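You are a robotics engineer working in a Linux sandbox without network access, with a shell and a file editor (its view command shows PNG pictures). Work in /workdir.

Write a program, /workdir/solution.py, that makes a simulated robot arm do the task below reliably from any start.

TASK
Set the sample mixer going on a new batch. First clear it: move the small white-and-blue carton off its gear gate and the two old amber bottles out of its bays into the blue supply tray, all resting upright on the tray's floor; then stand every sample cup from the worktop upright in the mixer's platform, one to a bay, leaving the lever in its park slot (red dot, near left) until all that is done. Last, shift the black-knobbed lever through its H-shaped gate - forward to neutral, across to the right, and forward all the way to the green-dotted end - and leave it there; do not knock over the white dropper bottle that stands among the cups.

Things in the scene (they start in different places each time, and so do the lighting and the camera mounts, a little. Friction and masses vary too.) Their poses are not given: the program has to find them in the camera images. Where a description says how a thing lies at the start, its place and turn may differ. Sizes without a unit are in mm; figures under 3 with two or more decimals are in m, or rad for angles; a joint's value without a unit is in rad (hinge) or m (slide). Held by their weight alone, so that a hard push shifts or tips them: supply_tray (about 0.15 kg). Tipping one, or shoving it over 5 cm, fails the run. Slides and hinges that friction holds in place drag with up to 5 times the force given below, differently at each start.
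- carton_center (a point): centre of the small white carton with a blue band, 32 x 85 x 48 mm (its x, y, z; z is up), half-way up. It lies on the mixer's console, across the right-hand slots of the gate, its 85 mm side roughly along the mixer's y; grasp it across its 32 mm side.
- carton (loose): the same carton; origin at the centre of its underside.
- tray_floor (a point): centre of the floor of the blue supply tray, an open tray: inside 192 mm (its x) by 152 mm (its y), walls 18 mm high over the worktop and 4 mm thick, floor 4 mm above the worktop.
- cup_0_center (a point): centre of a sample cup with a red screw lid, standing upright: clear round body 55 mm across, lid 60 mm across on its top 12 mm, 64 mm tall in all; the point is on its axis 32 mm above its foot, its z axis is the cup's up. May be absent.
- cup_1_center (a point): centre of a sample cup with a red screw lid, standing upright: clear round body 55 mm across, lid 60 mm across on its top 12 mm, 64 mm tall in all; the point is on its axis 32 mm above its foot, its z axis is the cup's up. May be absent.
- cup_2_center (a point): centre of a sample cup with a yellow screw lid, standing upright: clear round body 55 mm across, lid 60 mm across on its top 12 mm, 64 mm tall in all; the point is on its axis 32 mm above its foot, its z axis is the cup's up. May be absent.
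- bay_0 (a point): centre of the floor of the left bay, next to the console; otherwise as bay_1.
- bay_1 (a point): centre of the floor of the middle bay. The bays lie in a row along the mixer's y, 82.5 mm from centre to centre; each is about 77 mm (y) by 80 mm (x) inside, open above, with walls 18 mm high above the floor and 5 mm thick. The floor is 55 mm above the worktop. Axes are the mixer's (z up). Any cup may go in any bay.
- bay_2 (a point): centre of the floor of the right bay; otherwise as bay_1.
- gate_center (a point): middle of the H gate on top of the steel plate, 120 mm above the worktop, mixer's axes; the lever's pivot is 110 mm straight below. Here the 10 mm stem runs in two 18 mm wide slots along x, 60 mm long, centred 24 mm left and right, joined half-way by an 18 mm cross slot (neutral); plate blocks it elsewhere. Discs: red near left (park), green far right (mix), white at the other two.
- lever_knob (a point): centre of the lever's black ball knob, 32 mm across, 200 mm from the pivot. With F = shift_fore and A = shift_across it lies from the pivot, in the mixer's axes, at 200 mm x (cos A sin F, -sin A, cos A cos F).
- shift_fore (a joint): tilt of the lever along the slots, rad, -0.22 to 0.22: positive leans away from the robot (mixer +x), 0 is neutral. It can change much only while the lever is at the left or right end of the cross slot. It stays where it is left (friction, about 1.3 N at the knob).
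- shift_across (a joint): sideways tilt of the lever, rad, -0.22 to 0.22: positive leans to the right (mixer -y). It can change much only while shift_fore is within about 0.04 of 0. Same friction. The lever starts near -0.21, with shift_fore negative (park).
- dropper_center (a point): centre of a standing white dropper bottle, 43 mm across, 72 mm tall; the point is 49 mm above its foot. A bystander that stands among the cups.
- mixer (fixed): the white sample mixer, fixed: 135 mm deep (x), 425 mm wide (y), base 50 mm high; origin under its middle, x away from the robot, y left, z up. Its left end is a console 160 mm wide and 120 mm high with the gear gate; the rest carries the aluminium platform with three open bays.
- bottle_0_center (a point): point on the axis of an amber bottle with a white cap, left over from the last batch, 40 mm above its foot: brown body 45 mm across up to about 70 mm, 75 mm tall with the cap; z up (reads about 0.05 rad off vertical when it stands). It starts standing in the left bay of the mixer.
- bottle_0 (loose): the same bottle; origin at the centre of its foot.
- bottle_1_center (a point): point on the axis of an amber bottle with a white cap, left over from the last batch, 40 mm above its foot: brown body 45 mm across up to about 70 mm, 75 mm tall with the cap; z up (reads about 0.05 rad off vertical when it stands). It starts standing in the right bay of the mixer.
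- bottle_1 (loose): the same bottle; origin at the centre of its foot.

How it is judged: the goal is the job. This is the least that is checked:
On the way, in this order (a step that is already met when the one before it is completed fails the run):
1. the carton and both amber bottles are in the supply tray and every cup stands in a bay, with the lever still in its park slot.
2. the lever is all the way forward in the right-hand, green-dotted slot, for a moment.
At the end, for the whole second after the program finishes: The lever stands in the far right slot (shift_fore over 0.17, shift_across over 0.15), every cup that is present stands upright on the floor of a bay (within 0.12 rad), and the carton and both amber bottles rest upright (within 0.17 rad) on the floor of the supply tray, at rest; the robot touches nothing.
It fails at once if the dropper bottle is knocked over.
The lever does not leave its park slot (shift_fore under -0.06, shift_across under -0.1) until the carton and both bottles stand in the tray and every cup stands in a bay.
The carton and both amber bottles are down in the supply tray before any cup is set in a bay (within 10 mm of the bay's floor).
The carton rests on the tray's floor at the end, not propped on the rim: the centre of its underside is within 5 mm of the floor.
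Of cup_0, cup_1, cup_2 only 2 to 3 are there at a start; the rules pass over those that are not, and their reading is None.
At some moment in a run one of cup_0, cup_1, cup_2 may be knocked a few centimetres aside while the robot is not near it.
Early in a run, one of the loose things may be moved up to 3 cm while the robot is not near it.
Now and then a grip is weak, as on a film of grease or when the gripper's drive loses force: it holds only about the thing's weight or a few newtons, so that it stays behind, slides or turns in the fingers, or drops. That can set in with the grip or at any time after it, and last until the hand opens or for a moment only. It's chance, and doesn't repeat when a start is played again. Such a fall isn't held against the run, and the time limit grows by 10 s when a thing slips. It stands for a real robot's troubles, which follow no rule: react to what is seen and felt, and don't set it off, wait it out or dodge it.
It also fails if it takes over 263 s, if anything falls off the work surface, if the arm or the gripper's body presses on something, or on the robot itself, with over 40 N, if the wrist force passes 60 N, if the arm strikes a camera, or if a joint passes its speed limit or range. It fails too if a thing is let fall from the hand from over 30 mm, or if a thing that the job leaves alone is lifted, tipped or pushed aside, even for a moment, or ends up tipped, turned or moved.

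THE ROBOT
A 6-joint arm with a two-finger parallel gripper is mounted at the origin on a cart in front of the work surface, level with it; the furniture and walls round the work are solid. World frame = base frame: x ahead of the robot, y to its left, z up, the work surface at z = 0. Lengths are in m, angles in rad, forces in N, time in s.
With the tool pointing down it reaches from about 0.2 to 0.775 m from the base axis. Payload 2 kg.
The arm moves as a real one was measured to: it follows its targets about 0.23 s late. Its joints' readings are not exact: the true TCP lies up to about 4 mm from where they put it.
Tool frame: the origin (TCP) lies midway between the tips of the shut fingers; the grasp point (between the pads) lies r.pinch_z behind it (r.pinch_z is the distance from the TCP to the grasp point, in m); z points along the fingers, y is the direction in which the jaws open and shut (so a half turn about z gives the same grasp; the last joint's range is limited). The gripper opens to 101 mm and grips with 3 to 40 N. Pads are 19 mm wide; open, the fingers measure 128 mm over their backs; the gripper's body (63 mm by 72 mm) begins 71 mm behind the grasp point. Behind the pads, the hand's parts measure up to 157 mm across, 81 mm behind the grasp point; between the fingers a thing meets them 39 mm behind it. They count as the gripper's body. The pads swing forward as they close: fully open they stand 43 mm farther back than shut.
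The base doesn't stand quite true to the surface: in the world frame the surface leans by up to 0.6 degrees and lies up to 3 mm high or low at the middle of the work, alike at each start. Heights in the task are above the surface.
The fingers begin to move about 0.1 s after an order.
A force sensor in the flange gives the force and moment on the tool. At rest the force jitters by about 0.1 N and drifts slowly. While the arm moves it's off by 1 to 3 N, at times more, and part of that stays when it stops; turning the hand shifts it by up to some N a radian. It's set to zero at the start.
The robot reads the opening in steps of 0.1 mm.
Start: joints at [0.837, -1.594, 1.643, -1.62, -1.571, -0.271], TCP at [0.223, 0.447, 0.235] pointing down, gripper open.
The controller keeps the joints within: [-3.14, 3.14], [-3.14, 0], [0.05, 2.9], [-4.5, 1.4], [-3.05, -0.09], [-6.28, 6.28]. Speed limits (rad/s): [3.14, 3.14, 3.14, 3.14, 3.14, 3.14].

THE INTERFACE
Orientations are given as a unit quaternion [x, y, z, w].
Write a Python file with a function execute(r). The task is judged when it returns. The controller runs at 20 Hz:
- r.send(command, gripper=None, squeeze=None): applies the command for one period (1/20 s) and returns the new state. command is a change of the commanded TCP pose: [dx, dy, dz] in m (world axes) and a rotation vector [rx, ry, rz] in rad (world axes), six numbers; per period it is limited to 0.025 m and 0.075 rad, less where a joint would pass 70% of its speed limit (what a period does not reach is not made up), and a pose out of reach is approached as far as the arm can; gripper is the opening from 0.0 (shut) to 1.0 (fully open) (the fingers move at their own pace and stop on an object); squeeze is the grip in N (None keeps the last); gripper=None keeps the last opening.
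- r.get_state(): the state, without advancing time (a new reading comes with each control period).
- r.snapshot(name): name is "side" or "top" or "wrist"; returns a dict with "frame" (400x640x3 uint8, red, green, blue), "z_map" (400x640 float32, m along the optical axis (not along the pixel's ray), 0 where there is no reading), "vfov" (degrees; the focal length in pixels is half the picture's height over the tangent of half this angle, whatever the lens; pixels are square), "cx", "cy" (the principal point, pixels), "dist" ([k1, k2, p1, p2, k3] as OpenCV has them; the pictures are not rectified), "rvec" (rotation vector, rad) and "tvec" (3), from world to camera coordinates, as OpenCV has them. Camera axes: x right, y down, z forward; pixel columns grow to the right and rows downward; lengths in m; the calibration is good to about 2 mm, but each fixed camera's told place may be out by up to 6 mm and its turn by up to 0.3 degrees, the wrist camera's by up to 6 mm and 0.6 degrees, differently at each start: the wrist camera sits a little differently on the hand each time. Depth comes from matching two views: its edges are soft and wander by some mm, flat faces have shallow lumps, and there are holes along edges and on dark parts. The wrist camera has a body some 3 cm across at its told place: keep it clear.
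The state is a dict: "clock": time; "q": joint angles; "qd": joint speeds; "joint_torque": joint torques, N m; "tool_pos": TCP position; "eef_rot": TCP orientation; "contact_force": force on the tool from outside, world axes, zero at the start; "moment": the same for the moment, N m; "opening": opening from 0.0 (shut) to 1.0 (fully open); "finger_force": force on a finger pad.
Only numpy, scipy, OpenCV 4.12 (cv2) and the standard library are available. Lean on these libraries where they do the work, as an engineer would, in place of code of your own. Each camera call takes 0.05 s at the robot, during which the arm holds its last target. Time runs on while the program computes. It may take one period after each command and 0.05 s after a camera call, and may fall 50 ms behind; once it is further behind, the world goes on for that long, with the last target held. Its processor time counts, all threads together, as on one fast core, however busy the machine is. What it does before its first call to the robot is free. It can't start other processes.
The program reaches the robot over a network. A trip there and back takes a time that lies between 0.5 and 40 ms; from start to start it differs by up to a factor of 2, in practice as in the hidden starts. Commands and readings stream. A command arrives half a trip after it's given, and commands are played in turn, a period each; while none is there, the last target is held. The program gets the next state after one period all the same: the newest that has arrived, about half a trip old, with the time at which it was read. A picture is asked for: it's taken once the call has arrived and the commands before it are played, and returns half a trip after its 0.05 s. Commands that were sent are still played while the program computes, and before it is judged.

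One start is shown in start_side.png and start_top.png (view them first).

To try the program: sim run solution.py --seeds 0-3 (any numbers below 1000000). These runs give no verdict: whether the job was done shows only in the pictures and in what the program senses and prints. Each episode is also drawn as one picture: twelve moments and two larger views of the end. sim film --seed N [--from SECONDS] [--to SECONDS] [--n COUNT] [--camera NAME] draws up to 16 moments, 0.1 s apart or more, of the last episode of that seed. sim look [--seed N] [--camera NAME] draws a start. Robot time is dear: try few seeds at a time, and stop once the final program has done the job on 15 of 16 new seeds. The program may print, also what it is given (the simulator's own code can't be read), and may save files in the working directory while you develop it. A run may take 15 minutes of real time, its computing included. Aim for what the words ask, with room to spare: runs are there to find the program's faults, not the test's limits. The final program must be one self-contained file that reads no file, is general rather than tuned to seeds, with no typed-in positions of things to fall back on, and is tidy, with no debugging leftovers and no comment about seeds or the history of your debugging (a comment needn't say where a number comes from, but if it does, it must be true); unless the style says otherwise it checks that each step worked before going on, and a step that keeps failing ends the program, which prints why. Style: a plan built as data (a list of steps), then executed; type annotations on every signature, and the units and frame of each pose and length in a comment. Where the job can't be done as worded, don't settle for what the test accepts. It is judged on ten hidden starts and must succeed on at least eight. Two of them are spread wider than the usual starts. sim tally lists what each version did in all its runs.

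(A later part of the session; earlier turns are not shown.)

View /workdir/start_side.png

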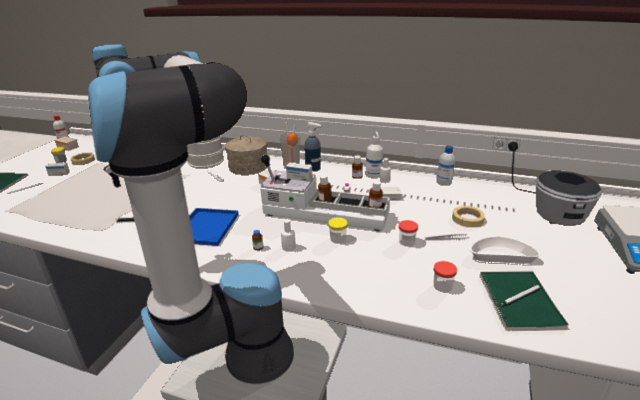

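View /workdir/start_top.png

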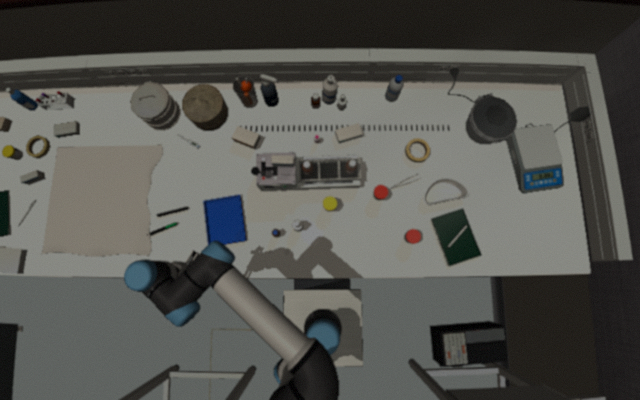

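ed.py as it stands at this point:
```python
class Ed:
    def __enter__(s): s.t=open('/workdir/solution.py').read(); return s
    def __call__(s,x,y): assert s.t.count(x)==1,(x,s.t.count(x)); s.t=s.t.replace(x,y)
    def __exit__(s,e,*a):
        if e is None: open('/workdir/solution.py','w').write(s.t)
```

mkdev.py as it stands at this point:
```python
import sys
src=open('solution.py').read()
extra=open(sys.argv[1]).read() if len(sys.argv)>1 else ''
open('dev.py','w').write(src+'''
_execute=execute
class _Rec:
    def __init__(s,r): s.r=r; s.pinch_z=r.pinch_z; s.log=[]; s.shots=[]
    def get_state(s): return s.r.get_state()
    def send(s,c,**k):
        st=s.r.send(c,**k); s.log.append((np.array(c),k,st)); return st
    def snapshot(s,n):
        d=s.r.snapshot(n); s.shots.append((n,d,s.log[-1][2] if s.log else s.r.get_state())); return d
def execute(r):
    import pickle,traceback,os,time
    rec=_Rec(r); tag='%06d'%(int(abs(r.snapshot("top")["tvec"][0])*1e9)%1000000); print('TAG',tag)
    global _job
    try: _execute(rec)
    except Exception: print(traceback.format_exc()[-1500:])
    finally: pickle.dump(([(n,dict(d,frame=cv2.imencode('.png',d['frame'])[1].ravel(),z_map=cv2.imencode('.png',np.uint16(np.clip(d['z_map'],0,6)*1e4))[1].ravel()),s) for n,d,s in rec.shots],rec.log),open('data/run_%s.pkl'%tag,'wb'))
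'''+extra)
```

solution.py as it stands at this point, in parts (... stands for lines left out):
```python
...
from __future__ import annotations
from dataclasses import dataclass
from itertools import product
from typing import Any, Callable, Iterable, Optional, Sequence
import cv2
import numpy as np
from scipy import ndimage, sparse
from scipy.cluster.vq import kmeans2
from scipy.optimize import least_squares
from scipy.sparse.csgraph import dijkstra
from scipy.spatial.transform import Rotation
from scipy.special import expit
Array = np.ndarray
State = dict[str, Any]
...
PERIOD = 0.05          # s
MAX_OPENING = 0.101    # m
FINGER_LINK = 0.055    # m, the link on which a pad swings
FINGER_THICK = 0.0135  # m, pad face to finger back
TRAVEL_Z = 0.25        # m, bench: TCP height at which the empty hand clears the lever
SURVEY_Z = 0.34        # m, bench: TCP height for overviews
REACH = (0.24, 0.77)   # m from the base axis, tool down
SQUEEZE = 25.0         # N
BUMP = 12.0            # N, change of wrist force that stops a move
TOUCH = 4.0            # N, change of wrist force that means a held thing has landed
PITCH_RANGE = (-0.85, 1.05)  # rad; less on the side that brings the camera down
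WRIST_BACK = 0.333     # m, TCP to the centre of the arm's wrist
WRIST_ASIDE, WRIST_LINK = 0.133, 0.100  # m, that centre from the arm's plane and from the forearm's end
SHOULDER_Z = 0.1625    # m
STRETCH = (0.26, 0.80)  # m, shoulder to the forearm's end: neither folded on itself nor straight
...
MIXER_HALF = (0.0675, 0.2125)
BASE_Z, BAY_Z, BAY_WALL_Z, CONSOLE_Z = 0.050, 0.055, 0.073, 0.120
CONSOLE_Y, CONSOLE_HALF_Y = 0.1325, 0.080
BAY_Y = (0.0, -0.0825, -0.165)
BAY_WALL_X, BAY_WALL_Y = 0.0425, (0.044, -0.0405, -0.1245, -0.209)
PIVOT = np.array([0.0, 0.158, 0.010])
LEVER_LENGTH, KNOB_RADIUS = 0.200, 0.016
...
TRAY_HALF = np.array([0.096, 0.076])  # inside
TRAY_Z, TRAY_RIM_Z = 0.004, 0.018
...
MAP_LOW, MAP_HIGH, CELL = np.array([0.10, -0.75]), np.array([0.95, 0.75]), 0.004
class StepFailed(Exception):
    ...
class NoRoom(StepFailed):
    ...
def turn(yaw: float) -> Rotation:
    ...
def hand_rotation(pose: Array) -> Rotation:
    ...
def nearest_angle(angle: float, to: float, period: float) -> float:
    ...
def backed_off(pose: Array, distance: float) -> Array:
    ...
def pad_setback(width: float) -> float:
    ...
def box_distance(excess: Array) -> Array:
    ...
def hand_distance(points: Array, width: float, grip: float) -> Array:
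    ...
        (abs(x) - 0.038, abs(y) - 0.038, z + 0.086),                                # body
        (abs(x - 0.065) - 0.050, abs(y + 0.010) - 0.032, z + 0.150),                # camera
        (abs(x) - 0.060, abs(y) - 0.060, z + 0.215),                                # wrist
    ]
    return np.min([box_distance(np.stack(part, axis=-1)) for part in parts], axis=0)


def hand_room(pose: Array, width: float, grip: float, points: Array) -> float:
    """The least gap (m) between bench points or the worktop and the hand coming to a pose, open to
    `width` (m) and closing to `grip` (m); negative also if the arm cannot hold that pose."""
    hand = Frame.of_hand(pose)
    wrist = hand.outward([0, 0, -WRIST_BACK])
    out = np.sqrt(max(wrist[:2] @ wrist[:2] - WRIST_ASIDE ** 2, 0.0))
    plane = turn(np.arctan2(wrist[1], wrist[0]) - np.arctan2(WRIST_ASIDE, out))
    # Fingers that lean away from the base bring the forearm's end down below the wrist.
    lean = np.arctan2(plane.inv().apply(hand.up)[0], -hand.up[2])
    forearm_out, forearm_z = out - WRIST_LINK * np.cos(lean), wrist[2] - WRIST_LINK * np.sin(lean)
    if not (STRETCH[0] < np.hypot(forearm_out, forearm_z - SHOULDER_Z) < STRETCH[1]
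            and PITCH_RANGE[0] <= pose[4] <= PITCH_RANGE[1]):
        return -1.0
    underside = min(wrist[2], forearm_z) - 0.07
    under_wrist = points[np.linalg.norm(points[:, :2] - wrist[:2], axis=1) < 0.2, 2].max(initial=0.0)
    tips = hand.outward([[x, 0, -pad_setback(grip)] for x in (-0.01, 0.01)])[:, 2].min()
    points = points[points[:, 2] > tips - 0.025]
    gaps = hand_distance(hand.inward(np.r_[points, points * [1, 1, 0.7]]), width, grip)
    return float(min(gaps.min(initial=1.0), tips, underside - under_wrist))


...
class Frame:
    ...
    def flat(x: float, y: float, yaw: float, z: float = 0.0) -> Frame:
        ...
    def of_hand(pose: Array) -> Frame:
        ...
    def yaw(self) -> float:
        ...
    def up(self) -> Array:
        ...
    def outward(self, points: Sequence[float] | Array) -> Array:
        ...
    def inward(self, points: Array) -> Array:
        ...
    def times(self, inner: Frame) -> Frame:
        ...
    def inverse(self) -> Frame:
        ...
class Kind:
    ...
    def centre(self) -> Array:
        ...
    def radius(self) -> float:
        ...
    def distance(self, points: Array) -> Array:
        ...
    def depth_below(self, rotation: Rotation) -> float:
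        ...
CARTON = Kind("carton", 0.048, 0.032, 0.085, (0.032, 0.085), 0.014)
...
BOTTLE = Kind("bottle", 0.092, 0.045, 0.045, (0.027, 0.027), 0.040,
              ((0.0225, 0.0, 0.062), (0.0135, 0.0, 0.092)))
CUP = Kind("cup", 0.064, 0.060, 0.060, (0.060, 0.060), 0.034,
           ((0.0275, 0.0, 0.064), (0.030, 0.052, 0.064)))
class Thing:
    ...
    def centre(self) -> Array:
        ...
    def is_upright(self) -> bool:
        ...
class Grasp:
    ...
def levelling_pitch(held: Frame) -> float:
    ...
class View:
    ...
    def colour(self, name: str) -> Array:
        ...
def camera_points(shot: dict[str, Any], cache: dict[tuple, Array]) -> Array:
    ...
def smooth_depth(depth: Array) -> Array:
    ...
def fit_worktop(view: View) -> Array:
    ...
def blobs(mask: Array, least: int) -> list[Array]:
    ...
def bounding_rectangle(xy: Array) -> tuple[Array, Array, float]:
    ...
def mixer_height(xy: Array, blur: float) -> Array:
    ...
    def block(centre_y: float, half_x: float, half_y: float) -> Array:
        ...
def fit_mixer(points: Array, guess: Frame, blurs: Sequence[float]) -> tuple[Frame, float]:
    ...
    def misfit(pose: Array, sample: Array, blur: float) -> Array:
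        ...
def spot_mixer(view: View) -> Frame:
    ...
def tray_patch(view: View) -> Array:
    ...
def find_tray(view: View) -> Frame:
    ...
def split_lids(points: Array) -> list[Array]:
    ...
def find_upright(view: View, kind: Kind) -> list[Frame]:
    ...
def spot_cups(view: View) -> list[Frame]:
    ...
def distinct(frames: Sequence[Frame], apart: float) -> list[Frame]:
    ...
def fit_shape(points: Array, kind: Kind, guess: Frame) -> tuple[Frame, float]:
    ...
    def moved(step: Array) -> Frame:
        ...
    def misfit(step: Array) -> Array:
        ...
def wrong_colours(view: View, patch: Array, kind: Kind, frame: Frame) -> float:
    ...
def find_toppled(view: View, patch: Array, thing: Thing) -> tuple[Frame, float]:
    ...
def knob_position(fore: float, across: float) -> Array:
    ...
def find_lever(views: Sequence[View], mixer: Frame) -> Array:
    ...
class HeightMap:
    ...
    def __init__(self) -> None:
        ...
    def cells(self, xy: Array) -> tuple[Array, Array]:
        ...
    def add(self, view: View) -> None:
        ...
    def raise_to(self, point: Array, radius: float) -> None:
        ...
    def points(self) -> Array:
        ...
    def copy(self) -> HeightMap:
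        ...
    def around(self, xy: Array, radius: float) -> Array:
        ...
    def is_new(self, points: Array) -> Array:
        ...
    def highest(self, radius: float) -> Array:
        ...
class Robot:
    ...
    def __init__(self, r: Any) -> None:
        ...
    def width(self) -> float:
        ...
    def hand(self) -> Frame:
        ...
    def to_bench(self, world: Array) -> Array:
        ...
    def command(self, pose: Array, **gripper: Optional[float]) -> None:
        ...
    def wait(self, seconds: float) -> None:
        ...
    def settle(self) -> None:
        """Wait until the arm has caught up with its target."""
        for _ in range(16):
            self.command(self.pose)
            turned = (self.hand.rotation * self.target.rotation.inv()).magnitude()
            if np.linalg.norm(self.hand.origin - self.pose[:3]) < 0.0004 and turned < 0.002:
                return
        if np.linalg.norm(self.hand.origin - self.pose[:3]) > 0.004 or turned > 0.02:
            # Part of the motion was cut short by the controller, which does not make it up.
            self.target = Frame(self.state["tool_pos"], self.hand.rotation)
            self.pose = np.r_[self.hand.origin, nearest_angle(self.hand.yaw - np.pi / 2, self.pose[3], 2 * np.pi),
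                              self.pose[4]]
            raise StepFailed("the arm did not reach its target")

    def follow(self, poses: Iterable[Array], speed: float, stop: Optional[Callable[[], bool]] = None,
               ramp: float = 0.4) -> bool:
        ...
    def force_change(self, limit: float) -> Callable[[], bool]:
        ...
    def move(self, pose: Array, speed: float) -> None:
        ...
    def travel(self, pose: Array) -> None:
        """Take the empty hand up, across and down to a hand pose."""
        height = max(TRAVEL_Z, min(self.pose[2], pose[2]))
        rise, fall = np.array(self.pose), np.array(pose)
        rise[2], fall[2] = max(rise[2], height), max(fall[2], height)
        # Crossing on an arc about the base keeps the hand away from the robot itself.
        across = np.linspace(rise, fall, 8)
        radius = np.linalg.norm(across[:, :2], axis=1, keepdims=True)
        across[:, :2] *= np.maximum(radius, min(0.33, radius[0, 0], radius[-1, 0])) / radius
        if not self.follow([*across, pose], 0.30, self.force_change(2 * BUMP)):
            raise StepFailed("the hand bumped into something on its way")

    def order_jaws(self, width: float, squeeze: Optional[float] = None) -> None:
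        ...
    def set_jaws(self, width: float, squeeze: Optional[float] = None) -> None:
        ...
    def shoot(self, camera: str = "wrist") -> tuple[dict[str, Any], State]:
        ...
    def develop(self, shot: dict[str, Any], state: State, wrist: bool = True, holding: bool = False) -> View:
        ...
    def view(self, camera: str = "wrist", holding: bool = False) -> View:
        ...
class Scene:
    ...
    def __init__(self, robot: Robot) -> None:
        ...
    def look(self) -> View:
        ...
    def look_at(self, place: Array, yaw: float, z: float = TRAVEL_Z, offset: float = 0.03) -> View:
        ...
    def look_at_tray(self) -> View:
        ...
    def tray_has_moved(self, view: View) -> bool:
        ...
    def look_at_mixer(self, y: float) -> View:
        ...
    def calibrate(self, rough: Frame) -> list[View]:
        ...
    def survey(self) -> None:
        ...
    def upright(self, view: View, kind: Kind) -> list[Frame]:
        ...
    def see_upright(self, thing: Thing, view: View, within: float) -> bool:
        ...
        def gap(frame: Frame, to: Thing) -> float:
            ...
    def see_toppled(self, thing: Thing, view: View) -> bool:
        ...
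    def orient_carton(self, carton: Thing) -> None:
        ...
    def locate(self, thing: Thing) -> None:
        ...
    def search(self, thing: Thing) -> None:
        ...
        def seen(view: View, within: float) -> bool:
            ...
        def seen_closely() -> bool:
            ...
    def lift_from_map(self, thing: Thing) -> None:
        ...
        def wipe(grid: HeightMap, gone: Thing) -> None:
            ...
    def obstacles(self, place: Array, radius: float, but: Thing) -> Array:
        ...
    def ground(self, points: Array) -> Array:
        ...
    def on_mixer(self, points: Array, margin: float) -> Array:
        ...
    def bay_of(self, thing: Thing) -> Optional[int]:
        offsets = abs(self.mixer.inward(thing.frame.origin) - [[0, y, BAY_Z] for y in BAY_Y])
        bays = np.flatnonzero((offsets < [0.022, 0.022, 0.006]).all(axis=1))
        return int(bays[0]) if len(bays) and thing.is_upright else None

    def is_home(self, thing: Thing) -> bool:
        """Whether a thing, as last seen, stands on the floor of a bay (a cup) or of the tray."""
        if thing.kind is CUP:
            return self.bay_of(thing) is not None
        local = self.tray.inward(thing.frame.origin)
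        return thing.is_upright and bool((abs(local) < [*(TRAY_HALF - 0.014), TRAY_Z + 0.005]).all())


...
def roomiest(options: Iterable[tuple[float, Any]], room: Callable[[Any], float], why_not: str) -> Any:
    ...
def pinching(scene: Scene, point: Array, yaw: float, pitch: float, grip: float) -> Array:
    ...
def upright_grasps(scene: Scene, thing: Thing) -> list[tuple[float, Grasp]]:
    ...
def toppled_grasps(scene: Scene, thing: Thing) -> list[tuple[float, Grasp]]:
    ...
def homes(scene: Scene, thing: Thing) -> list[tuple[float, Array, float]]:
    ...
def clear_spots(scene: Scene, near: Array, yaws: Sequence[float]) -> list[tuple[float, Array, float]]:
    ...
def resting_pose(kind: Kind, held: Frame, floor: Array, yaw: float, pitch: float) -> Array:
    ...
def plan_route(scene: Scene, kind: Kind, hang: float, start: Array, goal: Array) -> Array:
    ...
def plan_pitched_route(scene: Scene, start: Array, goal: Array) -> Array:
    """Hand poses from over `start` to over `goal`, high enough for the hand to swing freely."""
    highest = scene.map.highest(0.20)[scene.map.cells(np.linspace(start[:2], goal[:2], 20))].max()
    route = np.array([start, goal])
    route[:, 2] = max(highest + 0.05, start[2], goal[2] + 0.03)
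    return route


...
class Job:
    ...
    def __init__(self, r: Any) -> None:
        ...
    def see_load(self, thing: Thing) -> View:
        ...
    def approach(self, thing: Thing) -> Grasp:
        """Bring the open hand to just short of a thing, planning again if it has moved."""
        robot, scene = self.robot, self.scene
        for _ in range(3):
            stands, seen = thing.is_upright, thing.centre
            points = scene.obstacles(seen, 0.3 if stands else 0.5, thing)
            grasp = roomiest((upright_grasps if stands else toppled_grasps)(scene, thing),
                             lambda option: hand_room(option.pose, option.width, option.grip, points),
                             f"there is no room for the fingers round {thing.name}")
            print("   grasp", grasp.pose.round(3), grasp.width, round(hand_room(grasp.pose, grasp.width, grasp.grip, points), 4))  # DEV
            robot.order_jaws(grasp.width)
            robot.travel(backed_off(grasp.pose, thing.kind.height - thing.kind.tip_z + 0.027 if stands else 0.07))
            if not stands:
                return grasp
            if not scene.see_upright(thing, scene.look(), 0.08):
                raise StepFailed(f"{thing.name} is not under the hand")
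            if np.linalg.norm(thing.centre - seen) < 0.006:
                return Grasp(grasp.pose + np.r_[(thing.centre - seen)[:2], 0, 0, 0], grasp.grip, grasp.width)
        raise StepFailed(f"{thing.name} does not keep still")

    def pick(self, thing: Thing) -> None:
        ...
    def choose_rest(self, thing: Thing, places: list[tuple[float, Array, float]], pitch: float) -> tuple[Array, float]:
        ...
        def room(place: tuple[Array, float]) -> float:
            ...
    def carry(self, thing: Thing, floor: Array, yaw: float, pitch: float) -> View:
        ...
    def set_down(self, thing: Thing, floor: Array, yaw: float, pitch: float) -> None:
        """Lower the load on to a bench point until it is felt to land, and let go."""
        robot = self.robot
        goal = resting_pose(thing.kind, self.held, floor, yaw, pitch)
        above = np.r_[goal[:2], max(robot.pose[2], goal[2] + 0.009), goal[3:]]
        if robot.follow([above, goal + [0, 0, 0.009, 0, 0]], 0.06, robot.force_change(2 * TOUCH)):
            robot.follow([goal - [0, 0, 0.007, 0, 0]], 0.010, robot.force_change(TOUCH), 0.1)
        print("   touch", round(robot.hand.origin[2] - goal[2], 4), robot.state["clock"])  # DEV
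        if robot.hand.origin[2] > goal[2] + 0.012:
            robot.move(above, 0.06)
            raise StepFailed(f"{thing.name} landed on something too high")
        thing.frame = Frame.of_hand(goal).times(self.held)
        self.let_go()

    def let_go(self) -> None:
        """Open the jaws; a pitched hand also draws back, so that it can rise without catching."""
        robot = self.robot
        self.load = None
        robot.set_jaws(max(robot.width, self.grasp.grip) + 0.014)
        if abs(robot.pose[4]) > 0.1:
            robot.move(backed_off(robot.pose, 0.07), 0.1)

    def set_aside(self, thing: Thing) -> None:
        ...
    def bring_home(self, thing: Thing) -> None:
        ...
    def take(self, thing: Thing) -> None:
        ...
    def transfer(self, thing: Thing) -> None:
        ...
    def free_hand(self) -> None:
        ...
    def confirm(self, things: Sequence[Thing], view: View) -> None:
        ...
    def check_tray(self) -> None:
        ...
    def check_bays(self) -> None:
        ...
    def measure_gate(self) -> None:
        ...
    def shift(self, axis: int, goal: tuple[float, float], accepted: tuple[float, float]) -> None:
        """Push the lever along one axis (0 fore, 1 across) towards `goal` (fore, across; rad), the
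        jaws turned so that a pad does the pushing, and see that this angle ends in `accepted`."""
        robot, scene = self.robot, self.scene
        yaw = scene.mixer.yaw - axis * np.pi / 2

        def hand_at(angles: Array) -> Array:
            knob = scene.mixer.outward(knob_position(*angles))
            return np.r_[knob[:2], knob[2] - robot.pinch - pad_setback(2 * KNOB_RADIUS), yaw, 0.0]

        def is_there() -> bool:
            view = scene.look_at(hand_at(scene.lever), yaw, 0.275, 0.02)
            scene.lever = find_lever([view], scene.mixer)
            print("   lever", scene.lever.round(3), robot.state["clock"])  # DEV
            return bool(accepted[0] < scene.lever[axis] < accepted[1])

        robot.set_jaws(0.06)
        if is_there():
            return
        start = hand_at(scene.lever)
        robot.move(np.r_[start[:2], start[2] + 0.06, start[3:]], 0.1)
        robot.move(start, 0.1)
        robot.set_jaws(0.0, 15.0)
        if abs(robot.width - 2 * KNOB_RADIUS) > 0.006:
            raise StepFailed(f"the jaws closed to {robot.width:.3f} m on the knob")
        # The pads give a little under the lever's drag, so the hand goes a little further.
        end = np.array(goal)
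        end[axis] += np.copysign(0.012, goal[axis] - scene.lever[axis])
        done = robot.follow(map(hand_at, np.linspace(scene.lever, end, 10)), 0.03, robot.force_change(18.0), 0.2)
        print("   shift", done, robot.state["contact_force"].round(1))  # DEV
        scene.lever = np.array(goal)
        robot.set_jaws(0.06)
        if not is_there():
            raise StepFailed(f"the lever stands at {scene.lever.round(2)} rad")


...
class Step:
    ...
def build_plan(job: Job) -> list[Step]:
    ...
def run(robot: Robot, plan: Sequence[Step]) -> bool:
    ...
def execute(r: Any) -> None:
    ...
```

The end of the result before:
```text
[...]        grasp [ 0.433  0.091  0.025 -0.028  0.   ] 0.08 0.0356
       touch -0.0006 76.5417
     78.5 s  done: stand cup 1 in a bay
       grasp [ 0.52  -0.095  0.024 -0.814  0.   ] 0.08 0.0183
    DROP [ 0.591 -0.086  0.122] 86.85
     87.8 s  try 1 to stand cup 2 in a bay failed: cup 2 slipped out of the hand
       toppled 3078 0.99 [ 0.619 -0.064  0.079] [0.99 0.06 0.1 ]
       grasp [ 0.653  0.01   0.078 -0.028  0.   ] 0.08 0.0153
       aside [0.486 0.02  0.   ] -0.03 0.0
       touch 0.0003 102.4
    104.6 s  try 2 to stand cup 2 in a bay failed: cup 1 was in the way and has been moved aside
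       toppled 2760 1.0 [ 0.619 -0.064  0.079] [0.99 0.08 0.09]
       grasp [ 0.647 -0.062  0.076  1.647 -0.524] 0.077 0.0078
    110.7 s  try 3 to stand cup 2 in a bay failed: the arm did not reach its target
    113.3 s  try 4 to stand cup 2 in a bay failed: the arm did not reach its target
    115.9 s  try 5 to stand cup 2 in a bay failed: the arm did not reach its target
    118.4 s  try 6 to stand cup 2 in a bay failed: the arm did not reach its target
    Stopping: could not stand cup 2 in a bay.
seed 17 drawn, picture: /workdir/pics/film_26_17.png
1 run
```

```bash
cd /workdir; python3 - <<'E'
from ed import Ed
with Ed() as rep:
    a=rep.t.index("def hand_room("); b=rep.t.index("    under_wrist =")
    rep.t=rep.t[:a]+'''def forearm_end(pose: Array) -> Array:
    """Where the forearm ends for a hand pose: out from the shoulder and up from it (m)."""
    fingers = hand_rotation(pose).apply([0, 0, 1])
    wrist = pose[:3] - WRIST_BACK * fingers
    out = np.sqrt(max(wrist[:2] @ wrist[:2] - WRIST_ASIDE ** 2, 0.0))
    plane = turn(np.arctan2(wrist[1], wrist[0]) - np.arctan2(WRIST_ASIDE, out))
    # Fingers that lean away from the base bring the forearm's end down below the wrist.
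    lean = np.arctan2(plane.inv().apply(fingers)[0], -fingers[2])
    return np.array([out - WRIST_LINK * np.cos(lean), wrist[2] - WRIST_LINK * np.sin(lean) - SHOULDER_Z])


def is_reachable(pose: Array) -> bool:
    return bool(STRETCH[0] < np.linalg.norm(forearm_end(pose)) < STRETCH[1]
                and PITCH_RANGE[0] <= pose[4] <= PITCH_RANGE[1])


def raised(pose: Array, z: float) -> Array:
    """A hand pose lifted to at least `z` (m, bench), and pitched less if the arm's reach needs it."""
    options = [np.r_[pose[:2], max(pose[2], z), pose[3], share * pose[4]] for share in np.linspace(1, 0, 6)]
    return next(filter(is_reachable, options), options[-1])


def hand_room(pose: Array, width: float, grip: float, points: Array) -> float:
    """The least gap (m) between bench points or the worktop and the hand coming to a pose, open to
    `width` (m) and closing to `grip` (m); negative also if the arm cannot get there."""
    if not (is_reachable(pose) and is_reachable(backed_off(pose, APPROACH))):
        return -1.0
    hand = Frame.of_hand(pose)
    wrist = hand.outward([0, 0, -WRIST_BACK])
    underside = min(wrist[2], forearm_end(pose)[1] + SHOULDER_Z) - 0.07
'''+rep.t[b:]
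    rep("SQUEEZE = 25.0 ","APPROACH = 0.07        # m, straight run of a pitched hand along its fingers, in and out\nSQUEEZE = 25.0 ")
    rep("if stands else 0.07))","if stands else APPROACH))")
    rep("backed_off(robot.pose, 0.07), 0.1)","backed_off(robot.pose, APPROACH), 0.1)")
    rep('''        height = max(TRAVEL_Z, min(self.pose[2], pose[2]))
        rise, fall = np.array(self.pose), np.array(pose)
        rise[2], fall[2] = max(rise[2], height), max(fall[2], height)
''','')
    rep("np.linspace(rise, fall, 8)","np.linspace(raised(self.pose, TRAVEL_Z), raised(pose, TRAVEL_Z), 8)")
    rep("self.follow([*across, pose], 0.30","self.follow([*(raised(via, TRAVEL_Z) for via in across), pose], 0.30")
    rep('''    route = np.array([start, goal])
    route[:, 2] = max(highest + 0.05, start[2], goal[2] + 0.03)
    return route
''','''    z = max(highest + 0.05, start[2], goal[2] + 0.03)
    return np.array([raised(via, z) for via in np.linspace(start, goal, 8)])
''')
    rep('''            self.pose = np.r_[self.hand.origin, nearest_angle(self.hand.yaw - np.pi / 2, self.pose[3], 2 * np.pi),
                              self.pose[4]]
''','''            yaw = nearest_angle(self.hand.yaw - np.pi / 2, self.pose[3], 2 * np.pi)
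            self.pose = np.r_[self.hand.origin, yaw, np.arcsin(self.hand.rotation.apply([1, 0, 0])[2])]
''')
    rep('''        above = np.r_[goal[:2], max(robot.pose[2], goal[2] + 0.009), goal[3:]]
''','''        above = raised(goal, max(robot.pose[2], goal[2] + 0.009))
''')
E
python3 mkdev.py x_drop.py; cp dev.py devd.py;  sim run devd.py --seeds 17 | grep -v -e lever -e shift -e "held.* 1.0 " | tail -n +15
```

```text
     59.2 s  done: move bottle 2 to the tray
     60.4 s  done: check the tray
     63.0 s  done: measure the bays
       grasp [ 0.432  0.09   0.024 -0.03   0.   ] 0.08 0.0355
     71.0 s  try 1 to stand cup 1 in a bay failed: the grip on cup 1 is weak
       grasp [ 0.432  0.091  0.024 -0.03   0.   ] 0.08 0.0355
       touch -0.0005 84.55
     86.5 s  done: stand cup 1 in a bay
       grasp [ 0.518 -0.096  0.024 -0.815  0.   ] 0.08 0.0195
    DROP [ 0.592 -0.093  0.119] 94.8833
     95.8 s  try 1 to stand cup 2 in a bay failed: cup 2 slipped out of the hand
       toppled 3104 0.99 [ 0.638 -0.067  0.077] [0.9  0.05 0.43]
       grasp [ 0.662 -0.066  0.08   1.629 -0.393] 0.067 0.0016
       aside [ 0.486 -0.076  0.   ] 0.52 0.73
       touch -0.0014 113.5167
       grasp [ 0.488 -0.079  0.024 -0.03   0.   ] 0.08 0.0351
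       touch -0.0006 128.3833
    130.4 s  done: stand cup 2 in a bay
       grasp [ 0.456 -0.362  0.023 -0.03   0.   ] 0.08 0.0344
       touch -0.0007 143.475
    145.5 s  done: stand cup 3 in a bay
    146.8 s  done: check the bays
    148.7 s  done: measure the gate
    The mixer is loaded and in gear.
seed 17 drawn, picture: /workdir/pics/film_27_17.png
1 run
```

```bash
cd /workdir; cp solution.py solution_dev.py; sed -i '/# DEV$/d' solution.py; sed -i 's/done = robot.follow(map/robot.follow(map/' solution.py; awk 'length>120{print FILENAME": "FNR}' solution.py; cat -n solution.py | sed -n '1,75p'; wc -l solution.py
```

```bash
cd /workdir; sed -n '/^# -* job$/,$p' solution.py
```

```text
     1	"""Clear the sample mixer, load the sample cups and shift its lever to 'mix'.
     2	
     3	Units are m, rad, N and s throughout. Frames:
     4	  bench  the world's x and y, with z measured up from the worktop; used unless another is named
     5	  tool   origin at the TCP, z along the fingers, y along the jaws, the wrist camera on the +x side
     6	  mixer  origin under the mixer's middle, x away from the robot, y to the left
     7	  tray   origin under the tray's middle, x along its long side
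     8	  thing  origin at the centre of a loose thing's foot, z to its top
     9	A hand pose is [x, y, z, yaw, pitch]: the TCP in the bench frame, a turn about the vertical (at 0
    10	the jaws open along x and the camera is on the left) and a tilt about the jaws' axis (0 is straight
    11	down, positive raises the camera).
    12	"""
    13	from __future__ import annotations
    14	
    15	from dataclasses import dataclass
    16	from itertools import product
    17	from typing import Any, Callable, Iterable, Optional, Sequence
    18	
    19	import cv2
    20	import numpy as np
    21	from scipy import ndimage, sparse
    22	from scipy.cluster.vq import kmeans2
    23	from scipy.optimize import least_squares
    24	from scipy.sparse.csgraph import dijkstra
    25	from scipy.spatial.transform import Rotation
    26	from scipy.special import expit
    27	
    28	Array = np.ndarray
    29	State = dict[str, Any]
    30	
    31	# Robot
    32	PERIOD = 0.05          # s
    33	MAX_OPENING = 0.101    # m
    34	FINGER_LINK = 0.055    # m, the link on which a pad swings
    35	FINGER_THICK = 0.0135  # m, pad face to finger back
    36	TRAVEL_Z = 0.25        # m, bench: TCP height at which the empty hand clears the lever
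    37	SURVEY_Z = 0.34        # m, bench: TCP height for overviews
    38	REACH = (0.24, 0.77)   # m from the base axis, tool down
    39	APPROACH = 0.07        # m, straight run of a pitched hand along its fingers, in and out
    40	SQUEEZE = 25.0         # N
    41	BUMP = 12.0            # N, change of wrist force that stops a move
    42	TOUCH = 4.0            # N, change of wrist force that means a held thing has landed
    43	PITCH_RANGE = (-0.85, 1.05)  # rad; less on the side that brings the camera down
    44	WRIST_BACK = 0.333     # m, TCP to the centre of the arm's wrist
    45	WRIST_ASIDE, WRIST_LINK = 0.133, 0.100  # m, that centre from the arm's plane and from the forearm's end
    46	SHOULDER_Z = 0.1625    # m
    47	STRETCH = (0.26, 0.80)  # m, shoulder to the forearm's end: neither folded on itself nor straight
    48	
    49	# Mixer (m, mixer frame)
    50	MIXER_HALF = (0.0675, 0.2125)
    51	BASE_Z, BAY_Z, BAY_WALL_Z, CONSOLE_Z = 0.050, 0.055, 0.073, 0.120
    52	CONSOLE_Y, CONSOLE_HALF_Y = 0.1325, 0.080
    53	BAY_Y = (0.0, -0.0825, -0.165)
    54	BAY_WALL_X, BAY_WALL_Y = 0.0425, (0.044, -0.0405, -0.1245, -0.209)
    55	PIVOT = np.array([0.0, 0.158, 0.010])
    56	LEVER_LENGTH, KNOB_RADIUS = 0.200, 0.016
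    57	
    58	# Tray (m, tray frame)
    59	TRAY_HALF = np.array([0.096, 0.076])  # inside
    60	TRAY_Z, TRAY_RIM_Z = 0.004, 0.018
    61	
    62	# Height map (m, bench frame)
    63	MAP_LOW, MAP_HIGH, CELL = np.array([0.10, -0.75]), np.array([0.95, 0.75]), 0.004
    64	
    65	
    66	class StepFailed(Exception):
    67	    """One try at a step did not work; the message says why."""
    68	
    69	
    70	class NoRoom(StepFailed):
    71	    """Everything that was considered would hit something."""
    72	
    73	
    74	# ---------------------------------------------------------------------------------------- geometry
    75	
1441 solution.py
```

```text
# --------------------------------------------------------------------------------------------- job

class Job:
    """The actions that the plan's steps call."""

    def __init__(self, r: Any) -> None:
        self.robot = Robot(r)
        self.scene = Scene(self.robot)
        self.load: Optional[Thing] = None      # what the hand holds,
        self.held = Frame.flat(0.0, 0.0, 0.0)  # where that is in the tool frame
        self.grasp = Grasp(self.robot.pose, 0.0, MAX_OPENING)  # and how it was taken

    def see_load(self, thing: Thing) -> View:
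        """Measure where the held thing is in the hand; returns the view taken for that."""
        robot, kind = self.robot, thing.kind
        view = robot.view(holding=True)
        robot.wait(PERIOD)
        if robot.width < kind.top[0] - 0.008:
            thing.frame, thing.fell, self.load = robot.hand.times(self.held), True, None
            raise StepFailed(f"{thing.name} slipped out of the hand")
        points = view.points[view.solid & (view.hsv[..., 2] > 30)]
        local = view.hand.inward(points[self.scene.map.is_new(points)])
        local = local[(abs(local[:, 1]) < robot.width / 2) & (local[:, 2] < 0.015)
                      & (kind.distance(self.held.inward(local)) < 0.03)]
        if len(local) < 100:
            return view
        fits = []
        for swing in (0.0, 0.6, -0.6):
            pivot = np.array([0, 0, -robot.pinch - pad_setback(robot.width)])
            rotation = Rotation.from_euler("y", swing)
            fits.append(fit_shape(local, kind, Frame(pivot - rotation.apply(pivot), rotation).times(self.held)))
            if fits[-1][1] > 0.75:
                break
        frame, share = max(fits, key=lambda fit: fit[1])
        moved = frame.outward(kind.centre) - self.held.outward(kind.centre)
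        swing = nearest_angle(levelling_pitch(frame) - levelling_pitch(self.held), 0.0, 2 * np.pi)
        if share > 0.5:
            # The jaws centre the thing and square it, so it can only slide and swing in their
            # plane. A small swing or sideways slide is within the noise of the fit.
            swung = abs(swing) > 0.12
            rotation = Rotation.from_euler("y", swing * swung) * self.held.rotation
            centre = self.held.outward(kind.centre) + moved * [swung or abs(moved[0]) > 0.006, 0, 1]
            self.held = Frame(centre - rotation.apply(kind.centre), rotation)
        return view

    def approach(self, thing: Thing) -> Grasp:
        """Bring the open hand to just short of a thing, planning again if it has moved."""
        robot, scene = self.robot, self.scene
        for _ in range(3):
            stands, seen = thing.is_upright, thing.centre
            points = scene.obstacles(seen, 0.3 if stands else 0.5, thing)
            grasp = roomiest((upright_grasps if stands else toppled_grasps)(scene, thing),
                             lambda option: hand_room(option.pose, option.width, option.grip, points),
                             f"there is no room for the fingers round {thing.name}")
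            robot.order_jaws(grasp.width)
            robot.travel(backed_off(grasp.pose, thing.kind.height - thing.kind.tip_z + 0.027 if stands else APPROACH))
            if not stands:
                return grasp
            if not scene.see_upright(thing, scene.look(), 0.08):
                raise StepFailed(f"{thing.name} is not under the hand")
            if np.linalg.norm(thing.centre - seen) < 0.006:
                return Grasp(grasp.pose + np.r_[(thing.centre - seen)[:2], 0, 0, 0], grasp.grip, grasp.width)
        raise StepFailed(f"{thing.name} does not keep still")

    def pick(self, thing: Thing) -> None:
        """Grip a thing, lift it a little and see that it comes along."""
        robot, centre = self.robot, thing.kind.centre
        self.grasp = grasp = self.approach(thing)
        robot.move(grasp.pose, 0.08)
        robot.set_jaws(0.0, SQUEEZE)
        self.scene.lift_from_map(thing)
        if abs(robot.width - grasp.grip) > 0.008:
            raise StepFailed(f"the jaws closed to {robot.width:.3f} m on {thing.name}")
        self.held = Frame.of_hand(grasp.pose).inverse().times(thing.frame)
        self.load, taken = thing, self.held.outward(centre)
        robot.move(grasp.pose + [0, 0, 0.012, 0, 0], 0.06)
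        self.see_load(thing)
        if self.held.outward(centre)[2] > taken[2] + 0.006 or robot.state["finger_force"] < 0.6 * SQUEEZE:
            robot.follow([grasp.pose], 0.02, robot.force_change(TOUCH), 0.1)
            self.load = None
            raise StepFailed(f"the grip on {thing.name} is weak")

    def choose_rest(self, thing: Thing, places: list[tuple[float, Array, float]], pitch: float) -> tuple[Array, float]:
        """Of (cost, bench point, yaw) options, the point and yaw with room for the load and the hand."""
        kind, grasp = thing.kind, self.grasp
        points = self.scene.map.around(np.mean([place[1][:2] for place in places] or [np.zeros(2)], axis=0), 0.6)

        def room(place: tuple[Array, float]) -> float:
            pose = resting_pose(kind, self.held, *place, pitch)
            near = points[np.linalg.norm(points[:, :2] - place[0][:2], axis=1) < 0.2 + 0.4 * abs(pitch)]
            rest = Frame.of_hand(pose).times(self.held)
            beside = near[near[:, 2] > place[0][2] + 0.022] * [1, 1, 0] + [0, 0, rest.outward(kind.centre)[2]]
            return min(hand_room(pose, grasp.grip + 0.014, grasp.grip, near),
                       kind.distance(rest.inward(beside)).min(initial=1.0))

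        return roomiest([(cost, (floor, yaw)) for cost, floor, yaw in places], room,
                        f"there is no room to set {thing.name} down")

    def carry(self, thing: Thing, floor: Array, yaw: float, pitch: float) -> View:
        """Take the load to over a bench point, feeling for a failing grip on the way. Returns the
        view from there."""
        robot = self.robot
        for _ in range(2):
            goal = resting_pose(thing.kind, self.held, floor, yaw, pitch)
            if max(abs(pitch), abs(robot.pose[4]), abs(levelling_pitch(self.held))) < 0.3:
                route = plan_route(self.scene, thing.kind, goal[2] - floor[2], robot.pose, goal)
            else:
                route = plan_pitched_route(self.scene, robot.pose, goal)
            width, grip, bumped = robot.width, robot.state["finger_force"], robot.force_change(BUMP)
            arrived = robot.follow(route, 0.18, lambda: (
                robot.width < width - 0.006 or robot.state["finger_force"] < 0.6 * grip - 1.0 or bumped()))
            view = self.see_load(thing)
            if arrived:
                return view
            # Near the goal, that is still the closest place to set a slipping thing down.
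            if np.linalg.norm(goal[:2] - robot.pose[:2]) > 0.15:
                break
        raise StepFailed(f"the grip on {thing.name} gave, or it met something, on the way")

    def set_down(self, thing: Thing, floor: Array, yaw: float, pitch: float) -> None:
        """Lower the load on to a bench point until it is felt to land, and let go."""
        robot = self.robot
        goal = resting_pose(thing.kind, self.held, floor, yaw, pitch)
        above = raised(goal, max(robot.pose[2], goal[2] + 0.009))
        if robot.follow([above, goal + [0, 0, 0.009, 0, 0]], 0.06, robot.force_change(2 * TOUCH)):
            robot.follow([goal - [0, 0, 0.007, 0, 0]], 0.010, robot.force_change(TOUCH), 0.1)
        if robot.hand.origin[2] > goal[2] + 0.012:
            robot.move(above, 0.06)
            raise StepFailed(f"{thing.name} landed on something too high")
        thing.frame = Frame.of_hand(goal).times(self.held)
        self.let_go()

    def let_go(self) -> None:
        """Open the jaws; a pitched hand also draws back, so that it can rise without catching."""
        robot = self.robot
        self.load = None
        robot.set_jaws(max(robot.width, self.grasp.grip) + 0.014)
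        if abs(robot.pose[4]) > 0.1:
            robot.move(backed_off(robot.pose, APPROACH), 0.1)

    def set_aside(self, thing: Thing) -> None:
        """Put the load on bare worktop: upright if the hand can pitch that far, else on its side."""
        robot = self.robot
        pitch = levelling_pitch(self.held)
        yaws = [robot.pose[3], *np.radians(np.arange(-210, 151, 30))]
        if not PITCH_RANGE[0] <= pitch <= PITCH_RANGE[1]:
            pitch = float(np.clip(pitch - np.copysign(np.pi / 2, pitch), *PITCH_RANGE))
            # Lying across the arm's direction, it is within reach of a pitched hand next time.
            yaws = np.arctan2(robot.pose[1], robot.pose[0]) + np.array([0.0, -np.pi])
        places = clear_spots(self.scene, robot.hand.origin, yaws)
        floor, yaw = self.choose_rest(thing, places, pitch)
        self.carry(thing, floor, yaw, pitch)
        if abs(levelling_pitch(self.held) - pitch) < 0.4:
            pitch = float(np.clip(levelling_pitch(self.held), *PITCH_RANGE))
        self.set_down(thing, floor, yaw, pitch)

    def bring_home(self, thing: Thing) -> None:
        """Put the load, held about upright, where it belongs."""
        pitch = levelling_pitch(self.held)
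        floor, yaw = self.choose_rest(thing, homes(self.scene, thing), pitch)
        view = self.carry(thing, floor, yaw, pitch)
        if thing.kind is not CUP and self.scene.tray_has_moved(view):
            raise StepFailed("the tray has moved")
        if abs(levelling_pitch(self.held) - pitch) > 0.3:
            raise StepFailed(f"{thing.name} has turned in the fingers")
        self.set_down(thing, floor, yaw, levelling_pitch(self.held))

    def take(self, thing: Thing) -> None:
        """Pick a thing; if another of the job's things is in the fingers' way, move that aside."""
        try:
            self.pick(thing)
        except NoRoom:
            # What is in the tray stays there once the cups' turn has come.
            gaps = [(np.linalg.norm((other.centre - thing.centre)[:2]), other) for other in self.scene.things
                    if other is not thing and other.is_upright and (other.kind is CUP or thing.kind is not CUP)]
            gap, neighbour = min(gaps, key=lambda entry: entry[0], default=(np.inf, thing))
            if gap > 0.12:
                raise
            self.scene.locate(neighbour)
            self.pick(neighbour)
            self.set_aside(neighbour)
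            self.scene.locate(neighbour)
            raise StepFailed(f"{neighbour.name} was in the way and has been moved aside") from None

    def transfer(self, thing: Thing) -> None:
        """Bring a thing to where it belongs, standing it up first if need be, and see it there."""
        robot, scene = self.robot, self.scene
        firm = self.load is thing and robot.state["finger_force"] > 0.6 * SQUEEZE
        if not (firm and max(abs(levelling_pitch(self.held)), abs(robot.pose[4])) < 0.3):
            self.free_hand()
            scene.locate(thing)
            for _ in range(4):
                if not thing.is_upright:
                    self.take(thing)
                    self.set_aside(thing)
                    scene.locate(thing)
            if not thing.is_upright:
                raise StepFailed(f"{thing.name} will not stand up")
            if scene.is_home(thing):
                return
            self.take(thing)
        self.bring_home(thing)
        scene.locate(thing)
        if not scene.is_home(thing):
            raise StepFailed(f"{thing.name} does not stand where it was put")

    def free_hand(self) -> None:
        """Leave the hand empty, setting down whatever it still holds."""
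        if self.load is not None:
            self.set_aside(self.load)
        elif self.robot.state["finger_force"] > 0.5 or self.robot.pose[2] < TRAVEL_Z - 0.001:
            self.let_go()

    def confirm(self, things: Sequence[Thing], view: View) -> None:
        """Put right any of the things that a view does not show at home."""
        astray = [thing for thing in things
                  if not (self.scene.see_upright(thing, view, 0.03) and self.scene.is_home(thing))]
        for thing in astray:
            self.transfer(thing)
        if not all(self.scene.is_home(thing) for thing in things):
            raise StepFailed("something had to be moved out again")

    def check_tray(self) -> None:
        self.free_hand()
        self.confirm([thing for thing in self.scene.things if thing.kind is not CUP], self.scene.look_at_tray())

    def check_bays(self) -> None:
        """See that the cups stand in their bays and that none is left on the worktop."""
        scene = self.scene
        self.free_hand()
        view = scene.look_at_mixer(BAY_Y[1])
        cups = [thing for thing in scene.things if thing.kind is CUP]
        self.confirm(cups, view)
        for frame in spot_cups(self.robot.view("top")):
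            in_tray = (abs(scene.tray.inward(frame.origin)[:2]) < TRAY_HALF).all()
            if len(cups) < len(BAY_Y) and not in_tray and not scene.on_mixer(frame.origin, 0.01):
                if scene.see_upright(cup := Thing(f"cup {len(cups) + 1}", CUP, frame),
                                     scene.look_at(frame.origin, scene.mixer.yaw), 0.08):
                    scene.things.append(cup)
                    raise StepFailed("one more cup stands on the worktop")

    def measure_gate(self) -> None:
        self.scene.lever = find_lever([self.scene.look_at_mixer(0.09)], self.scene.mixer)

    def shift(self, axis: int, goal: tuple[float, float], accepted: tuple[float, float]) -> None:
        """Push the lever along one axis (0 fore, 1 across) towards `goal` (fore, across; rad), the
        jaws turned so that a pad does the pushing, and see that this angle ends in `accepted`."""
        robot, scene = self.robot, self.scene
        yaw = scene.mixer.yaw - axis * np.pi / 2

        def hand_at(angles: Array) -> Array:
            knob = scene.mixer.outward(knob_position(*angles))
            return np.r_[knob[:2], knob[2] - robot.pinch - pad_setback(2 * KNOB_RADIUS), yaw, 0.0]

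        def is_there() -> bool:
            view = scene.look_at(hand_at(scene.lever), yaw, 0.275, 0.02)
            scene.lever = find_lever([view], scene.mixer)
            return bool(accepted[0] < scene.lever[axis] < accepted[1])

        robot.set_jaws(0.06)
        if is_there():
            return
        start = hand_at(scene.lever)
        robot.move(np.r_[start[:2], start[2] + 0.06, start[3:]], 0.1)
        robot.move(start, 0.1)
        robot.set_jaws(0.0, 15.0)
        if abs(robot.width - 2 * KNOB_RADIUS) > 0.006:
            raise StepFailed(f"the jaws closed to {robot.width:.3f} m on the knob")
        # The pads give a little under the lever's drag, so the hand goes a little further.
        end = np.array(goal)
        end[axis] += np.copysign(0.012, goal[axis] - scene.lever[axis])
        robot.follow(map(hand_at, np.linspace(scene.lever, end, 10)), 0.03, robot.force_change(18.0), 0.2)
        scene.lever = np.array(goal)
        robot.set_jaws(0.06)
        if not is_there():
            raise StepFailed(f"the lever stands at {scene.lever.round(2)} rad")


# -------------------------------------------------------------------------------------------- plan

@dataclass(frozen=True)
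class Step:
    """An action that raises StepFailed unless it has seen that it worked."""
    title: str
    action: Callable[..., Any]
    arguments: tuple = ()
    tries: int = 6


def build_plan(job: Job) -> list[Step]:
    old = [thing for thing in job.scene.things if thing.kind is not CUP]
    cups = [thing for thing in job.scene.things if thing.kind is CUP]
    return [
        *(Step(f"move {thing.name} to the tray", job.transfer, (thing,)) for thing in old),
        Step("check the tray", job.check_tray),
        Step("measure the bays", job.scene.look_at_mixer, (BAY_Y[1],)),
        *(Step(f"stand {cup.name} in a bay", job.transfer, (cup,)) for cup in cups),
        Step("check the bays", job.check_bays),
        Step("measure the gate", job.measure_gate),
        # Lever angles in rad: axis, (fore, across) to aim at, range accepted on that axis.
        Step("shift forward to neutral", job.shift, (0, (0.0, -0.21), (-0.02, 0.02))),
        Step("shift across to the right", job.shift, (1, (0.0, 0.22), (0.19, 0.30))),
        Step("shift forward to the green dot", job.shift, (0, (0.23, 0.21), (0.20, 0.30))),
    ]


def run(robot: Robot, plan: Sequence[Step]) -> bool:
    """Do the steps in turn; False as soon as one has used up its tries."""
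    for step in plan:
        for attempt in range(1, step.tries + 1):
            try:
                step.action(*step.arguments)
                print(f"{robot.state['clock']:5.1f} s  done: {step.title}")
                break
            except StepFailed as reason:
                print(f"{robot.state['clock']:5.1f} s  try {attempt} to {step.title} failed: {reason}")
        else:
            print(f"Stopping: could not {step.title}.")
            return False
    return True


def execute(r: Any) -> None:
    job = Job(r)
    if run(job.robot, [Step("survey the scene", job.scene.survey, tries=3)]) and run(job.robot, build_plan(job)):
        print("The mixer is loaded and in gear.")
```

```bash
cd /workdir; python3 - <<'E'
from ed import Ed
with Ed() as rep:
    rep("TRAY_Z, TRAY_RIM_Z = 0.004, 0.018","TRAY_Z = 0.004                        # top of the floor")
    rep('''        robot.set_jaws(max(robot.width, self.grasp.grip) + 0.014)
        if abs(robot.pose[4]) > 0.1:
            robot.move(backed_off(robot.pose, APPROACH), 0.1)
''','''        gripping = robot.state["finger_force"] > 0.5
        robot.set_jaws(max(robot.width + RELEASE * gripping, self.grasp.grip + RELEASE))
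        back = backed_off(robot.pose, APPROACH)
        if abs(robot.pose[4]) > 0.1 and is_reachable(back):
            robot.move(back, 0.1)
''')
    rep("grasp.grip + 0.014, grasp.grip","grasp.grip + RELEASE, grasp.grip")
    rep("SQUEEZE = 25.0 ","RELEASE = 0.014        # m, by which the jaws open to let go\nSQUEEZE = 25.0 ")
    rep("TRAY_Z + 0.005]","TRAY_Z + 0.008]")
    rep("[0.022, 0.022, 0.006]","[0.022, 0.022, 0.008]")
E
python3 -c "
import solution as S,numpy as np; print(S.bounding_rectangle(np.zeros((0,2))))"
time sim run solution.py --seeds 100-107 > f1.txt; grep -v "done:" f1.txt
```

```text
(array([0., 0.]), array([0., 0.]), np.float64(0.0))
seed 100: ran (33.52 s, 2.08 s of it while the program computed)
  peaks (forces smoothed over 0.04 s; joint_speed as a share of its limit): {'wrist_N': 0.8, 'joint_speed': 0.39}
  printed:
      8.0 s  try 1 to survey the scene failed: found 3 of 2 bottle(s) on the mixer
     19.8 s  try 2 to survey the scene failed: found 3 of 2 bottle(s) on the mixer
     31.6 s  try 3 to survey the scene failed: found 3 of 2 bottle(s) on the mixer
    Stopping: could not survey the scene.
seed 101: ran (156.3 s, 0.96 s of it while the program computed)
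  peaks (forces smoothed over 0.04 s; joint_speed as a share of its limit): {'wrist_N': 16.39, 'joint_speed': 0.4}
  printed:
     89.9 s  try 1 to stand cup 2 in a bay failed: the grip on cup 2 is weak
    The mixer is loaded and in gear.
seed 102: ran (144.72 s, 1.01 s of it while the program computed)
  peaks (forces smoothed over 0.04 s; joint_speed as a share of its limit): {'wrist_N': 14.71, 'joint_speed': 0.4}
  printed:
     85.5 s  try 1 to stand cup 2 in a bay failed: the grip on cup 2 is weak
     93.7 s  try 2 to stand cup 2 in a bay failed: the grip on cup 2 is weak
    The mixer is loaded and in gear.
seed 103: ran (32.5 s, 2.11 s of it while the program computed)
  peaks (forces smoothed over 0.04 s; joint_speed as a share of its limit): {'wrist_N': 0.8, 'joint_speed': 0.39}
  printed:
      7.9 s  try 1 to survey the scene failed: found 3 of 2 bottle(s) on the mixer
     19.3 s  try 2 to survey the scene failed: found 3 of 2 bottle(s) on the mixer
     30.6 s  try 3 to survey the scene failed: found 3 of 2 bottle(s) on the mixer
    Stopping: could not survey the scene.
seed 104: ran (133.27 s, 1.03 s of it while the program computed)
  peaks (forces smoothed over 0.04 s; joint_speed as a share of its limit): {'wrist_N': 15.56, 'joint_speed': 0.4}
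  printed:
    The mixer is loaded and in gear.
seed 105: ran (129.23 s, 0.93 s of it while the program computed)
  peaks (forces smoothed over 0.04 s; joint_speed as a share of its limit): {'wrist_N': 19.31, 'joint_speed': 0.4}
  printed:
    The mixer is loaded and in gear.
seed 106: ran (32.93 s, 2.1 s of it while the program computed)
  peaks (forces smoothed over 0.04 s; joint_speed as a share of its limit): {'wrist_N': 0.8, 'joint_speed': 0.39}
  printed:
      7.9 s  try 1 to survey the scene failed: found 3 of 2 bottle(s) on the mixer
     19.5 s  try 2 to survey the scene failed: found 3 of 2 bottle(s) on the mixer
     31.1 s  try 3 to survey the scene failed: found 3 of 2 bottle(s) on the mixer
    Stopping: could not survey the scene.
seed 107: ran (76.08 s, 3.48 s of it while the program computed)
  peaks (forces smoothed over 0.04 s; joint_speed as a share of its limit): {'wrist_N': 15.7, 'joint_speed': 0.39}
  printed:
     67.6 s  try 1 to stand cup 1 in a bay failed: there is no room for the fingers round cup 1
     69.2 s  try 2 to stand cup 1 in a bay failed: there is no room for the fingers round cup 1
     70.5 s  try 3 to stand cup 1 in a bay failed: there is no room for the fingers round cup 1
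     71.8 s  try 4 to stand cup 1 in a bay failed: there is no room for the fingers round cup 1
     73.0 s  try 5 to stand cup 1 in a bay failed: there is no room for the fingers round cup 1
     74.3 s  try 6 to stand cup 1 in a bay failed: there is no room for the fingers round cup 1
    Stopping: could not stand cup 1 in a bay.
seed 100 drawn, picture: /workdir/pics/film_35_100.png
seed 101 drawn, picture: /workdir/pics/film_35_101.png
seed 102 drawn, picture: /workdir/pics/film_35_102.png
seed 103 drawn, picture: /workdir/pics/film_35_103.png
seed 104 drawn, picture: /workdir/pics/film_35_104.png
seed 105 drawn, picture: /workdir/pics/film_35_105.png
seed 106 drawn, picture: /workdir/pics/film_35_106.png
seed 107 drawn, picture: /workdir/pics/film_35_107.png
8 run

real	4m50.011s
user	0m0.020s
sys	0m0.008s
```

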